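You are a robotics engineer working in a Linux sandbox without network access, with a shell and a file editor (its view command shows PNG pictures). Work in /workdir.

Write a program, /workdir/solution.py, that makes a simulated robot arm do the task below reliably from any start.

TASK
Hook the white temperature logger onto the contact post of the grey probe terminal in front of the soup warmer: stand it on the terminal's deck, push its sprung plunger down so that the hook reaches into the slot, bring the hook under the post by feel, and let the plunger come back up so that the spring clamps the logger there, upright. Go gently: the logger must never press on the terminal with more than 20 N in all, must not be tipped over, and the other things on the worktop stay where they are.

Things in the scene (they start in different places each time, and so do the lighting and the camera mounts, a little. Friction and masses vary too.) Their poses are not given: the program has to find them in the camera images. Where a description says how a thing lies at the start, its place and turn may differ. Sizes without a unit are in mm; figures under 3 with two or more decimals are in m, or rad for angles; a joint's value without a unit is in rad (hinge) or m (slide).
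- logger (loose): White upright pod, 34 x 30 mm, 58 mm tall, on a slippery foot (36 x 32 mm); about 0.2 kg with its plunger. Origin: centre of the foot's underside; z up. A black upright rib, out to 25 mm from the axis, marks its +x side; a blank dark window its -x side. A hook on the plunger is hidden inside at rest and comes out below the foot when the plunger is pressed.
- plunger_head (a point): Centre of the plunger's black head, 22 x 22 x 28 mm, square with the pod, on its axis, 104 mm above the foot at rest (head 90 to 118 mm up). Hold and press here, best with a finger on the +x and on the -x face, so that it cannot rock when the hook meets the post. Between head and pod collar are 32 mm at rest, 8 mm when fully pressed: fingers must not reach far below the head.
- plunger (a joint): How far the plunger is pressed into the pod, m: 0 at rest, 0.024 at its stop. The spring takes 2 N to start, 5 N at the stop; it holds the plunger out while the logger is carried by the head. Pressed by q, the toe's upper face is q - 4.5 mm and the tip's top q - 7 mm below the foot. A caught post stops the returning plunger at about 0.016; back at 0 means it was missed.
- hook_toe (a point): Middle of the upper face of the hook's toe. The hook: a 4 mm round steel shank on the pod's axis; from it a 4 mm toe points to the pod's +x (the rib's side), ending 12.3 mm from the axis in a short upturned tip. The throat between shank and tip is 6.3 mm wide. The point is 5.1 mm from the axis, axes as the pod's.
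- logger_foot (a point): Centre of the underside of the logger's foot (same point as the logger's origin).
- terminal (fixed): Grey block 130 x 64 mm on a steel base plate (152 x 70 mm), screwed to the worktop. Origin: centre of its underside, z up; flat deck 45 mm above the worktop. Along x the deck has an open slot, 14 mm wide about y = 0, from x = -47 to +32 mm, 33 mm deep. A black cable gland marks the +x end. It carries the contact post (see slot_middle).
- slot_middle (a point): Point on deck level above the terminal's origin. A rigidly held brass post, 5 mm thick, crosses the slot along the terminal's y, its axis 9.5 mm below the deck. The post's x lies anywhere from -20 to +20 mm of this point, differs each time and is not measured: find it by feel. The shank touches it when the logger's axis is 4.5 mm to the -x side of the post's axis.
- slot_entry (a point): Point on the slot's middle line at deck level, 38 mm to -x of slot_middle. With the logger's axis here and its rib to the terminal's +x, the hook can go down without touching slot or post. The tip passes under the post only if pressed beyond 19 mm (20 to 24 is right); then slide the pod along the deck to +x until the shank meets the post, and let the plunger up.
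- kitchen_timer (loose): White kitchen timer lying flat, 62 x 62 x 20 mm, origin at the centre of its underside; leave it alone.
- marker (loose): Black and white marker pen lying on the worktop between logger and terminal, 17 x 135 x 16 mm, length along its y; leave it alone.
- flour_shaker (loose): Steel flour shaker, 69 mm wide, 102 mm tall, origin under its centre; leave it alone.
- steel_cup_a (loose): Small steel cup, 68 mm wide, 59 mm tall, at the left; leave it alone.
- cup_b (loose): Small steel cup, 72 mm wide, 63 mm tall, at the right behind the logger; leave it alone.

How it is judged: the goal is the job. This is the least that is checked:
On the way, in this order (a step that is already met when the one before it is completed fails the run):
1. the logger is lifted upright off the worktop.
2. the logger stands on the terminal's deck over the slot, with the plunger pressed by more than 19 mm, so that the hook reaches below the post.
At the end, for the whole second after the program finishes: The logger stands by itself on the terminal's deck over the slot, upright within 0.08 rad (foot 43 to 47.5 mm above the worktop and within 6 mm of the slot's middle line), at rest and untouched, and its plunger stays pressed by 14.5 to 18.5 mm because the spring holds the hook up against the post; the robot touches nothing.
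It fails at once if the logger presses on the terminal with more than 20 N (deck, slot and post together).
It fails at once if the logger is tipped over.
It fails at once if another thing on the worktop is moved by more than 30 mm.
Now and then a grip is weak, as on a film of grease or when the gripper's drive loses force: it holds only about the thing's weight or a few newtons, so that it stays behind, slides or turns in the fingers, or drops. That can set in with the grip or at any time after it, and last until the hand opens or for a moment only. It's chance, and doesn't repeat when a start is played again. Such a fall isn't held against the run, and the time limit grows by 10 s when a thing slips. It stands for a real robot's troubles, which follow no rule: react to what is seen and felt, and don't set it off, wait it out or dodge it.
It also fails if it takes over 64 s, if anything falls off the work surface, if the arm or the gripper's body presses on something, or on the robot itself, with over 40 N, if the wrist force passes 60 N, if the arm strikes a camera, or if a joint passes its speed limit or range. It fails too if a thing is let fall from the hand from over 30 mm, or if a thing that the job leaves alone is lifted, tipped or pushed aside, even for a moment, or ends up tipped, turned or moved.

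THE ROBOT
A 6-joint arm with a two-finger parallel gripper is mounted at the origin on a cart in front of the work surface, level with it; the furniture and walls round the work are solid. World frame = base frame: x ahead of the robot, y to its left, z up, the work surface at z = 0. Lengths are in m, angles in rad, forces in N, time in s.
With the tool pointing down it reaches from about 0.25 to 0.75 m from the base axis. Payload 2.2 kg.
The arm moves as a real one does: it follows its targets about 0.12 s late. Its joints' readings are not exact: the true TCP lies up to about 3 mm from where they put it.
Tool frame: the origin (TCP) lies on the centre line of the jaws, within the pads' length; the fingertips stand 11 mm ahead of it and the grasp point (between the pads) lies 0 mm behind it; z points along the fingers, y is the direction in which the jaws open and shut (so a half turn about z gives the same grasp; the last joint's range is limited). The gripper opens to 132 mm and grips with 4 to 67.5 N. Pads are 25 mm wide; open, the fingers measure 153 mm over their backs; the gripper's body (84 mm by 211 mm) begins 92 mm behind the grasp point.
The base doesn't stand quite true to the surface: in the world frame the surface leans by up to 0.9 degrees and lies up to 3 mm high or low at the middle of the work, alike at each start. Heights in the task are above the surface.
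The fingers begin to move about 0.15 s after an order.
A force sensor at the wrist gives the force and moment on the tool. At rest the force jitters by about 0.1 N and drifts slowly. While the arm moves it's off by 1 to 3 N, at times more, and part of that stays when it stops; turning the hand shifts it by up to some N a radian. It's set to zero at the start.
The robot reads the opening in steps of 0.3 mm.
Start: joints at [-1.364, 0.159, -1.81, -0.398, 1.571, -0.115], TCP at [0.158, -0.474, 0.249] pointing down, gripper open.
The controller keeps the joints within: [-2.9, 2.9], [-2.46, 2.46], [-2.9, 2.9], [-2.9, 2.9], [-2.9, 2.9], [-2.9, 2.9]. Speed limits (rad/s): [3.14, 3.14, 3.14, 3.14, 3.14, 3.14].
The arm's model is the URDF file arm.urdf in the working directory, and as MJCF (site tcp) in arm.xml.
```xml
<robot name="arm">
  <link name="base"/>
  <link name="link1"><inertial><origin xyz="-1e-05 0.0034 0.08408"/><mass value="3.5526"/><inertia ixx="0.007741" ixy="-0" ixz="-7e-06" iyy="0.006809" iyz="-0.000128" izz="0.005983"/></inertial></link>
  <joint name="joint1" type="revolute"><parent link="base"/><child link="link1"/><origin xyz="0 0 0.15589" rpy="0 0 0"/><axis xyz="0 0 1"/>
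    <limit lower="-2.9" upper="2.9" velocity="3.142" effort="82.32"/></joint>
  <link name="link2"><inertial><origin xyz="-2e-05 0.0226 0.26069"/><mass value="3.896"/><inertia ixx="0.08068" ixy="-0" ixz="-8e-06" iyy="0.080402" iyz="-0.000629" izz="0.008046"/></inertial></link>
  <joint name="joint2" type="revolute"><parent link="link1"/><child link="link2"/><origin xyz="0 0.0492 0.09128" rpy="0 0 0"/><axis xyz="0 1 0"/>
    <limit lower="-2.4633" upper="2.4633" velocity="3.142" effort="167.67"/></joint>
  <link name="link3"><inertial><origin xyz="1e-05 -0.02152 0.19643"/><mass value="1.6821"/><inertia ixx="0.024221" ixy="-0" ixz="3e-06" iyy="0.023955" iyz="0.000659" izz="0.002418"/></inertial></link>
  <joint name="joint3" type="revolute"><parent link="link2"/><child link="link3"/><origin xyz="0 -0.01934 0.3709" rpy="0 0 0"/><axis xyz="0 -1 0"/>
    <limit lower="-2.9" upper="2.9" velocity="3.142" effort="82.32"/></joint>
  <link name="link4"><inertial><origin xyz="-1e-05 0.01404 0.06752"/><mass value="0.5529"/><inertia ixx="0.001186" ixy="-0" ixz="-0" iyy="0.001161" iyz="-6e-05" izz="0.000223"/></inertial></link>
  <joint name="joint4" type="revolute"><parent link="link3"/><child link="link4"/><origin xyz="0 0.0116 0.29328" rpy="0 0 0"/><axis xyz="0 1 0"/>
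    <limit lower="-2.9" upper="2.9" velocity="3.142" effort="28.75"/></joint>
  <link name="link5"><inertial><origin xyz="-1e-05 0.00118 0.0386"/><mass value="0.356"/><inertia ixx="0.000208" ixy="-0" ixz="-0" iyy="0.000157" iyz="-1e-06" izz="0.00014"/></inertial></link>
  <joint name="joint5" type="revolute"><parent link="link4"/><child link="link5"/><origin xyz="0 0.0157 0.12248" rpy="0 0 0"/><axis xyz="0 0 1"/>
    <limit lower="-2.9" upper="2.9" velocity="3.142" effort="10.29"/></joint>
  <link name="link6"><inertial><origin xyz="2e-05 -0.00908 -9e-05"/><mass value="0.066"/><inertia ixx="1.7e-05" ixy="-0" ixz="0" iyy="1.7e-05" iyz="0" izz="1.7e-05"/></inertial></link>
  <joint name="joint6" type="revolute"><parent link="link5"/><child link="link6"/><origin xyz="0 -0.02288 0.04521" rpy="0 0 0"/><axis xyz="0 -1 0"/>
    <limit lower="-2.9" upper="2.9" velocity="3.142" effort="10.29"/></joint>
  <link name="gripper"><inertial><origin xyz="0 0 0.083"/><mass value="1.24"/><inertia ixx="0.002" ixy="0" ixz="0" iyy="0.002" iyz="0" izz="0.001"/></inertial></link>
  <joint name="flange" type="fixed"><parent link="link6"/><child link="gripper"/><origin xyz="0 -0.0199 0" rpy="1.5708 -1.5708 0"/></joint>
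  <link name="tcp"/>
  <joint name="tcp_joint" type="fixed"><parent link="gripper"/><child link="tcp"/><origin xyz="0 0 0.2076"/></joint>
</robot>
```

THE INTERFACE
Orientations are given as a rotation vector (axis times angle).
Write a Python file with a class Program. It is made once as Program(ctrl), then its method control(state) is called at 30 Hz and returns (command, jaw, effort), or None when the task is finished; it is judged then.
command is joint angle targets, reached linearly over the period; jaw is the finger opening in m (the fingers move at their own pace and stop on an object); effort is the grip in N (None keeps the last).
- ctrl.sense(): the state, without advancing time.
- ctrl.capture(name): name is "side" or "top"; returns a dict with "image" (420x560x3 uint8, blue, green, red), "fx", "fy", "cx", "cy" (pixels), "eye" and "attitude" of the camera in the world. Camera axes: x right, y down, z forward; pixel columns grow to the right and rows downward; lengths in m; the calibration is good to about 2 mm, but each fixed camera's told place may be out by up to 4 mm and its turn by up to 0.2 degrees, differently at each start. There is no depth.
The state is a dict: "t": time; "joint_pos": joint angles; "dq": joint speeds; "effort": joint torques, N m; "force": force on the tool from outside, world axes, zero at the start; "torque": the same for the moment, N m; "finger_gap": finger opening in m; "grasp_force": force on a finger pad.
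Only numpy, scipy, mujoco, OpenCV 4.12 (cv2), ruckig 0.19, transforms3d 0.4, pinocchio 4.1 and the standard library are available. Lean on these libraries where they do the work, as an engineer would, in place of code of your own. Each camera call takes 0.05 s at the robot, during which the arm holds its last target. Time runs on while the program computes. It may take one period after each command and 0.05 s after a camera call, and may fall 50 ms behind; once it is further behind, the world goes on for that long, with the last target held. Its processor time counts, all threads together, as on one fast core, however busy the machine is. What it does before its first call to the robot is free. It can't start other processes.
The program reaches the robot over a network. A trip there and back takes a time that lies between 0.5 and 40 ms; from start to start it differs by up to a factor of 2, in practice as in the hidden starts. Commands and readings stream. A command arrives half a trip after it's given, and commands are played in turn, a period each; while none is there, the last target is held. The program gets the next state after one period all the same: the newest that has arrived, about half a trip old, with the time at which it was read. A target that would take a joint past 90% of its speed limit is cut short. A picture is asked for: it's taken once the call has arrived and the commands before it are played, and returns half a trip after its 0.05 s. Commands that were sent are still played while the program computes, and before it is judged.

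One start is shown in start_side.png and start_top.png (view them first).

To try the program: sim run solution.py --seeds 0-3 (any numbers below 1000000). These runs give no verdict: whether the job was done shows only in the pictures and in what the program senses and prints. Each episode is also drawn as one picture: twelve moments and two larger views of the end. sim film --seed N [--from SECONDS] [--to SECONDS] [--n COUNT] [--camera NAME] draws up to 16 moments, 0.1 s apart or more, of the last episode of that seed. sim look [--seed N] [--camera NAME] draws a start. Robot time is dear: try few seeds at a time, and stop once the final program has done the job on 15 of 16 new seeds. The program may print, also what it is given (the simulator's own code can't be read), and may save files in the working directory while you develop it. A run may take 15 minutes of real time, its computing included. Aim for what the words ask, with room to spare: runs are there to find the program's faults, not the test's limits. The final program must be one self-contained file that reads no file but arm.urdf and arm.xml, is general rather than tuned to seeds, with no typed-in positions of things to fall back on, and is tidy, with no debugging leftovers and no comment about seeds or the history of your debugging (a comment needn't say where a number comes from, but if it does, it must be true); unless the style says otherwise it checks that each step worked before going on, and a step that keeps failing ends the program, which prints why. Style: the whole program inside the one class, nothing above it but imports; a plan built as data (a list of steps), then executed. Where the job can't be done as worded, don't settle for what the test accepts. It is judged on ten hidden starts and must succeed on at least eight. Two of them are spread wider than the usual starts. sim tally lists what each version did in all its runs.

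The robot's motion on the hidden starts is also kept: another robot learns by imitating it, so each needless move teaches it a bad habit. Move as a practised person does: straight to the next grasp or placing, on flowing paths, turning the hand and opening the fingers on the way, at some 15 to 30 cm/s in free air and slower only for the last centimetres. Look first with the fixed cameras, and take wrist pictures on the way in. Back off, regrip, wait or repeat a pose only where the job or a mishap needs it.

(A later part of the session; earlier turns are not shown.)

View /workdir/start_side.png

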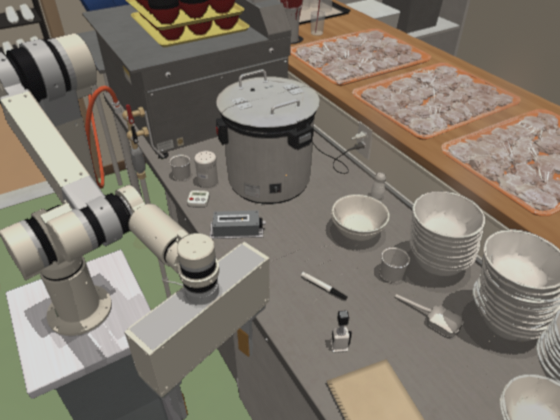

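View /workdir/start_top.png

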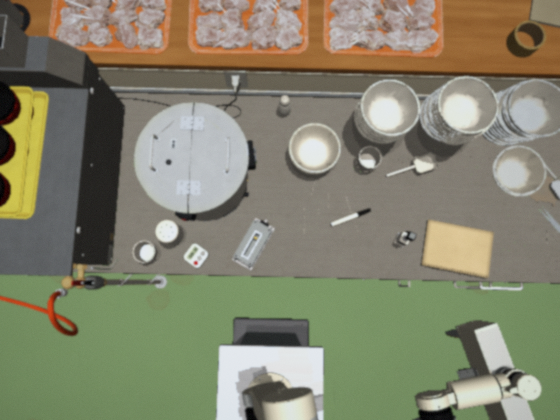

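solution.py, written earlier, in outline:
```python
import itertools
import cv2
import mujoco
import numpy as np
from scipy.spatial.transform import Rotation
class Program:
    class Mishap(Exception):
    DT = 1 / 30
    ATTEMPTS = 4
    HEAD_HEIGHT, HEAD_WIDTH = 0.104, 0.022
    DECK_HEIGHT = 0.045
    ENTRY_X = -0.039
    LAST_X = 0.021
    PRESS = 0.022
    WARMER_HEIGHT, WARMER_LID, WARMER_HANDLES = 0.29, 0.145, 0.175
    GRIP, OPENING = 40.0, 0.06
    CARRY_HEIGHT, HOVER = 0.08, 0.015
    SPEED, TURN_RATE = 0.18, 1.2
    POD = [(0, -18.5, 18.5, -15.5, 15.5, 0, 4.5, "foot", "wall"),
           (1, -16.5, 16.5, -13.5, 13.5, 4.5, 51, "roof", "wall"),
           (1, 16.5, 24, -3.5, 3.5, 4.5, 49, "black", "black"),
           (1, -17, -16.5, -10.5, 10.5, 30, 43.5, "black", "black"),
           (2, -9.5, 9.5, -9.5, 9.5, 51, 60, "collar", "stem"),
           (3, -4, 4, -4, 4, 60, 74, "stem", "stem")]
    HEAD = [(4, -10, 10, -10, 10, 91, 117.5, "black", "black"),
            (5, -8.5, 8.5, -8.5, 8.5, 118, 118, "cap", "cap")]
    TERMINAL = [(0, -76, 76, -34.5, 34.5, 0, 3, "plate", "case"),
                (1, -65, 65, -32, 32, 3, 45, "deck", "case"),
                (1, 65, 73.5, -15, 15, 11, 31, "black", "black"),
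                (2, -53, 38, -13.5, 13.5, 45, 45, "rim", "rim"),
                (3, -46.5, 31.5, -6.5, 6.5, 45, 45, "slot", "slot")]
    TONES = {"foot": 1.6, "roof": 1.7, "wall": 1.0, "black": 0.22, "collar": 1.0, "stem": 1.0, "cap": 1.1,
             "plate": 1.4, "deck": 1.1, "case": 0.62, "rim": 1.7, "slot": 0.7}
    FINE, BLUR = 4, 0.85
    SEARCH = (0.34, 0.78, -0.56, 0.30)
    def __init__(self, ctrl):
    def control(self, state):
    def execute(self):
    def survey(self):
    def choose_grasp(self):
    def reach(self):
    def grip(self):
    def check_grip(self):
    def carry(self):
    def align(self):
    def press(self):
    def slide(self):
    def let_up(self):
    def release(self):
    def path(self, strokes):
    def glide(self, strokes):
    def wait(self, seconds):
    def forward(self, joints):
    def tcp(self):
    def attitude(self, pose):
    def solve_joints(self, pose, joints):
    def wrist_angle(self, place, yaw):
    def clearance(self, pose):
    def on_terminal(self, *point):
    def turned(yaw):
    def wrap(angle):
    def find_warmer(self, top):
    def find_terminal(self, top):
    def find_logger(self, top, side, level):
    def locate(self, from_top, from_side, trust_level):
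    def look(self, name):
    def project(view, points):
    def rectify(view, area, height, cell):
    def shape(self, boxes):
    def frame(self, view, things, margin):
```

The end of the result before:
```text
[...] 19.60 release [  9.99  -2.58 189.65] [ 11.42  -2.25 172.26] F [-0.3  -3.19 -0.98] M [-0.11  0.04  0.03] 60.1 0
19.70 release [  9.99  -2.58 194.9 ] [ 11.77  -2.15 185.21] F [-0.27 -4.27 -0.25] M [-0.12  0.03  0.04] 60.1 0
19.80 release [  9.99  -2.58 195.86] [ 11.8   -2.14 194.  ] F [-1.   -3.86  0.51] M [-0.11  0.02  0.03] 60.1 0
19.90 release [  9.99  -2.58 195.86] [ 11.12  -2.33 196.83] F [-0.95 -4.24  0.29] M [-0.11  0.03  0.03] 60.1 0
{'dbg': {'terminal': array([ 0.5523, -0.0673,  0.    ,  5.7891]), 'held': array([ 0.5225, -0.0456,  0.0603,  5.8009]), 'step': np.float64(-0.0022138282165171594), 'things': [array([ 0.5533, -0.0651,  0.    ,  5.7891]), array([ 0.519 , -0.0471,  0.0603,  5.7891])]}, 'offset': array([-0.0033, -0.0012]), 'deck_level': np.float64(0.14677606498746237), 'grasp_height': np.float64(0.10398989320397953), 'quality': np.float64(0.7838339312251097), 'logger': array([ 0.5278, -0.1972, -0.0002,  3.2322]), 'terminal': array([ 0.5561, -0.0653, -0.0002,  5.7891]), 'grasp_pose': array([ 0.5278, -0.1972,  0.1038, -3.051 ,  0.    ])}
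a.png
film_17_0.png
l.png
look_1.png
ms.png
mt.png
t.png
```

View /workdir/pics/film_17_0.png

```bash
cd /workdir; cat > dev/shots.py <<'E'
import pickle,glob,sys,numpy as np,cv2
sys.path.insert(0,'.'); from solution import Program
rows=[]
for f in sorted(glob.glob('logs/*.pkl'))[-int(sys.argv[1]):]:
    d=pickle.load(open(f,'rb')); r=[]
    for n,t,st,s in [x for x in d['shots'] if x[0]=='side'][-2:]:
        class C:
            def capture(c,n): return s
        p=Program(C()); v=p.look('side'); u=p.project(v,d['vars']['terminal'][:3]+[0,0,.08])
        r.append(cv2.resize(cv2.getRectSubPix(s['image'],(90,90),tuple(np.round(u)+.5)),None,fx=5,fy=5,interpolation=cv2.INTER_CUBIC))
    rows.append(np.hstack((r*2)[:2]))
if len(rows)%2 and len(rows)>1: rows.append(rows[0]*0)
cv2.imwrite('pics/a.png',rows[0] if len(rows)==1 else np.vstack([np.hstack(rows[i:i+2]) for i in range(0,len(rows),2)]))
E
python dev/shots.py 1
python - <<'E'
import pickle,glob,numpy as np
np.set_printoptions(precision=2,suppress=True,linewidth=200)
d=pickle.load(open(sorted(glob.glob('/workdir/logs/*.pkl'))[-1],'rb'))
for st,n,p,x in d['log'][::5]:
    if st['t']>7 and not 12<st['t']<15.8: print('%.2f'%st['t'],n,st['effort'],st['dq']*100)
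E
```

View /workdir/pics/a.png

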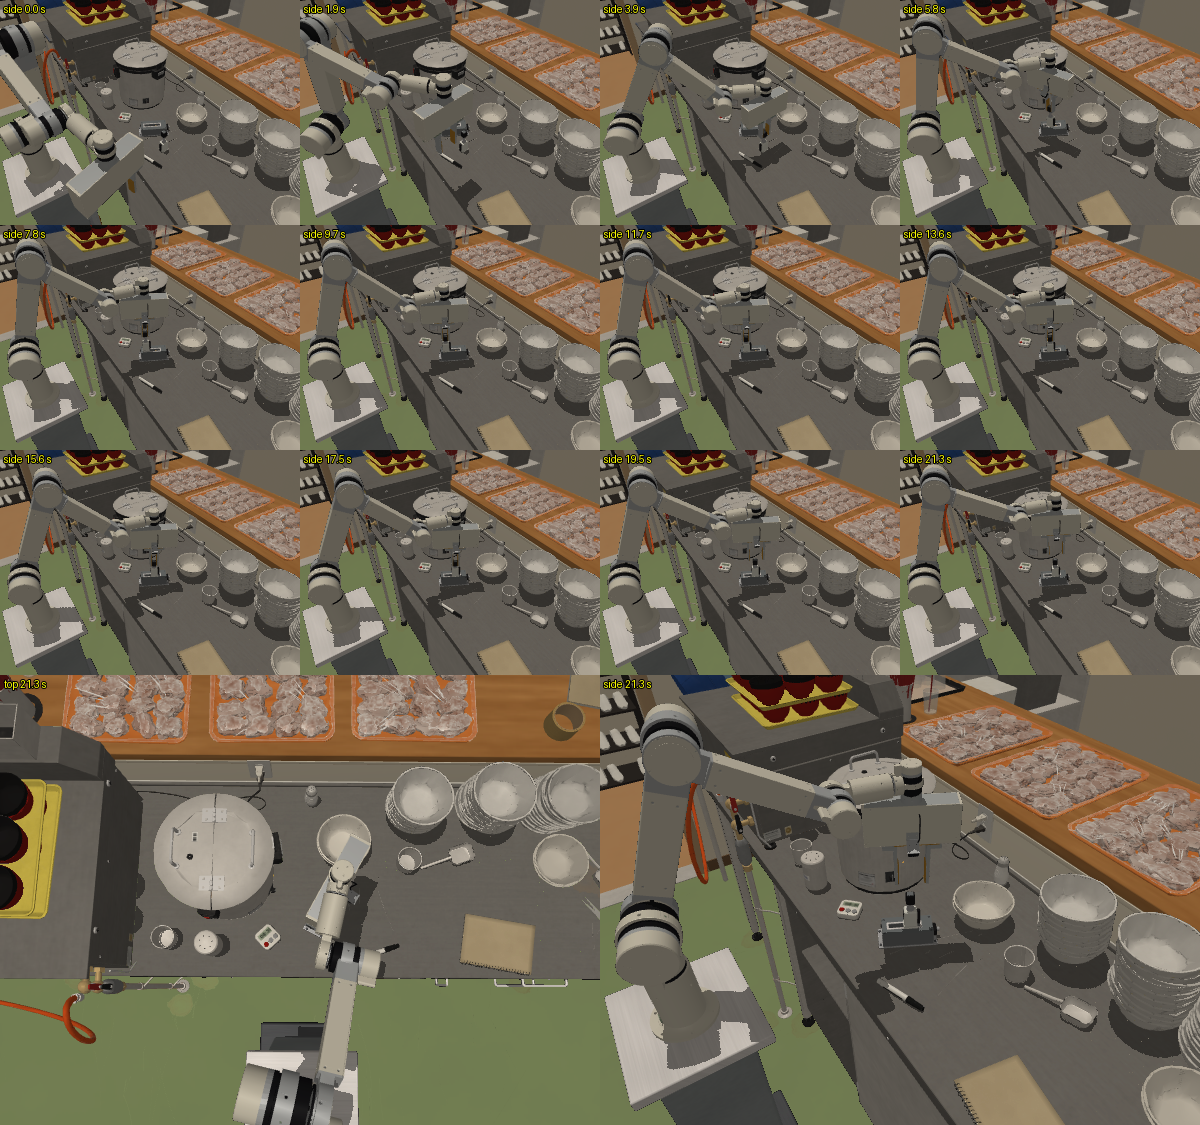

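```text
7.17 align [ 2.02 -8.03  5.74 -5.06  0.09 -0.71] [ -0.02   3.57  -8.21 -10.99  -0.03  -0.99]
7.33 press [-0.8  -9.26  6.47 -4.99 -0.03 -0.68] [-0.04  1.83 -3.77 -5.28 -0.05 -0.42]
7.50 press [-3.09 -8.92  5.97 -4.91 -0.04 -0.69] [-0.03  0.06  0.01 -0.64  0.   -0.03]
7.67 press [-5.56 -9.15  5.92 -4.91  0.   -0.62] [ 0.03 -0.04 -0.   -0.02 -0.   -0.03]
7.83 press [-5.18 -7.4   5.38 -4.92  0.02 -0.68] [-1.28  2.81 -2.33 -4.45  0.11  0.04]
8.00 press [-5.18 -8.27  5.77 -4.98  0.   -0.71] [-0.52  3.04 -2.35 -5.07  0.16  0.02]
8.17 press [-5.37 -6.87  4.82 -4.54  0.06 -0.67] [-0.23  2.48 -1.27 -6.59 -0.04 -0.  ]
8.33 press [-5.39 -6.49  4.36 -4.44 -0.01 -0.71] [-0.02  3.07 -2.37 -5.25  0.11  0.  ]
8.50 press [-5.44 -6.37  3.84 -4.12  0.   -0.65] [-0.01  3.1  -2.19 -5.23  0.02 -0.07]
8.67 press [-5.48 -6.22  3.6  -3.97  0.03 -0.64] [ 0.04  3.03 -2.29 -4.88  0.07  0.05]
8.83 press [-5.51 -6.13  3.48 -3.9   0.03 -0.72] [ 0.02  3.11 -2.06 -4.94  0.02 -0.02]
9.00 press [-5.58 -6.    3.29 -3.92  0.04 -0.67] [ 0.06  3.09 -1.91 -4.94 -0.09 -0.01]
9.17 press [-5.66 -5.94  3.11 -3.78  0.04 -0.72] [-0.04  3.11 -1.98 -5.04  0.09  0.02]
9.33 press [-5.65 -5.86  2.97 -3.73  0.04 -0.72] [-0.02  3.14 -1.98 -5.14  0.05 -0.03]
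9.50 press [-5.74 -6.76  3.09 -3.69  0.01 -0.73] [-0.04  1.9  -1.25 -2.61  0.01  0.05]
9.67 press [-5.71 -5.99  2.91 -3.71  0.09 -0.7 ] [ 0.07  0.77 -0.56 -1.3  -0.15 -0.  ]
9.83 press [-5.77 -5.98  2.81 -3.67 -0.   -0.74] [ 0.03  0.83 -0.5  -1.33  0.01  0.03]
10.00 press [-5.88 -5.92  2.75 -3.67  0.03 -0.7 ] [ 0.    0.87 -0.44 -1.45 -0.01 -0.  ]
10.17 press [-5.83 -5.96  2.79 -3.58 -0.   -0.68] [ 0.03  0.84 -0.51 -1.35 -0.06 -0.03]
10.33 press [-5.96 -5.84  2.71 -3.61 -0.02 -0.77] [-0.03  0.8  -0.54 -1.41  0.   -0.03]
10.50 press [-5.94 -4.64  2.26 -3.57 -0.02 -0.67] [-0.02  0.33 -0.23 -1.07 -0.06  0.01]
10.67 press [ -5.93 -17.49   5.72  -0.75   0.    -0.7 ] [ 0.01  0.03 -0.08  0.02 -0.1  -0.02]
10.83 press [ -5.97 -17.58   6.07  -0.28   0.02  -0.69] [-0.01 -0.03  0.08 -0.1  -0.03  0.03]
11.00 slide [ -5.93 -17.45   6.06  -0.28   0.01  -0.65] [-0.02  0.06  0.03 -0.01 -0.04  0.04]
11.17 slide [ -6.74 -12.93   9.36  -0.09  -0.03  -0.87] [-0.03 -0.16  0.22  0.77 -0.01 -0.01]
11.33 slide [-5.91 -5.39 12.3  -0.6  -0.04 -0.74] [-0.78  0.1   1.82  3.15 -0.14 -0.49]
11.50 slide [-5.55 -5.14 13.03 -0.9   0.   -0.74] [-0.73  1.81  3.19  1.53  0.   -0.54]
11.67 slide [-5.41 -5.24 13.05 -1.   -0.01 -0.72] [-0.58  1.84  3.18  1.5   0.02 -0.54]
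11.83 slide [-5.41 -5.3  13.15 -0.95 -0.05 -0.7 ] [-0.57  1.95  3.38  1.57  0.02 -0.52]
12.00 slide [-5.43 -5.43 13.14 -0.95  0.04 -0.68] [-0.55  1.91  3.28  1.35  0.06 -0.5 ]
15.83 slide [-5.42 -6.91 13.44 -0.94  0.03 -0.72] [-0.42  1.99  3.5   1.57 -0.05 -0.36]
16.00 slide [-5.42 -7.01 13.36 -0.94 -0.03 -0.71] [-0.49  1.93  3.59  1.58 -0.03 -0.43]
16.17 slide [-5.61 -6.79 13.96 -1.32 -0.03 -0.69] [-0.08  1.73  3.34  2.59  0.06 -0.33]
16.33 slide [-6.36 -5.8  14.1  -2.    0.04 -0.73] [ 0.09  0.88  2.1   2.12 -0.06 -0.29]
16.50 slide [-6.3  -5.24 14.57 -2.07 -0.04 -0.75] [-0.06  0.02  0.06  0.15  0.02 -0.07]
16.67 slide [-6.32 -5.2  14.63 -2.13  0.   -0.77] [ 0.03 -0.02 -0.07 -0.05  0.09 -0.03]
16.83 slide [-5.77 -8.81 11.97 -2.45 -0.01 -0.66] [ 0.05  0.02  0.08  0.03 -0.06  0.05]
17.00 slide [-5.75 -9.85 10.54 -2.65 -0.   -0.6 ] [ 0.09 -0.04  0.01  0.07  0.02 -0.01]
17.17 let up [ -5.68 -12.29  11.07  -2.26   0.02  -0.53] [ 0.05 -0.02 -0.05 -0.03 -0.04 -0.03]
17.33 let up [ -5.74 -18.13  12.84  -1.16  -0.01  -0.51] [ 0.03 -0.09  0.14  0.52 -0.06 -0.  ]
17.50 let up [ -5.73 -23.99  12.64  -0.82  -0.    -0.51] [-0.04  0.03  0.87  2.02  0.04 -0.02]
17.67 let up [ -5.81 -29.84  12.64  -0.59   0.04  -0.6 ] [-0.05  0.    0.99  2.04 -0.03  0.01]
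17.83 let up [ -5.7  -32.26  13.9   -0.46   0.01  -0.4 ] [-0.06 -1.84  1.77  4.14 -0.02  0.02]
18.00 let up [ -5.7  -31.36  15.32  -1.7    0.06  -0.39] [ 0.   -4.08  2.43  5.34  0.03  0.01]
18.17 let up [ -5.62 -32.4   17.42  -2.78  -0.03  -0.28] [-0.02 -2.5   1.71  3.57  0.04 -0.09]
18.33 let up [ -5.57 -37.53  19.59  -3.19  -0.02  -0.19] [-0.01 -0.31  0.91  1.65 -0.09  0.06]
18.50 let up [ -5.5  -41.17  21.87  -4.04  -0.    -0.02] [ 0.03 -0.2   0.12  0.46  0.    0.1 ]
18.67 release [ -5.44 -44.47  24.21  -4.96  -0.01   0.04] [-0.07 -0.17  0.09  0.2   0.01  0.05]
18.83 release [ -5.37 -30.32  13.62  -4.28  -0.05   0.15] [ 0.04 -2.39  2.83 -0.91  0.04  0.02]
19.00 release [ -5.31 -32.45  14.75  -4.36  -0.11   0.2 ] [-0.1   0.08 -0.02  0.02  0.08  0.02]
19.17 release [ -5.2  -33.45  14.48  -4.03  -0.12   0.41] [0.07 0.01 0.04 0.15 0.09 0.04]
19.33 release [ -5.07 -38.55  17.91  -1.16  -0.09   0.49] [-0.04 -9.63  6.01 23.14 -0.06 -0.01]
19.50 release [ -5.07 -36.68  17.66  -1.15  -0.07   0.53] [ -0.06 -21.09  19.6   39.28   0.06   0.02]
19.67 release [ -5.07 -31.38  16.24  -1.32  -0.13   0.48] [ -0.01 -18.09  20.59  36.63  -0.11  -0.02]
19.83 release [ -5.07 -28.3   15.01  -1.48  -0.12   0.66] [-0.03 -5.63  7.12 15.18  0.05 -0.02]
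```

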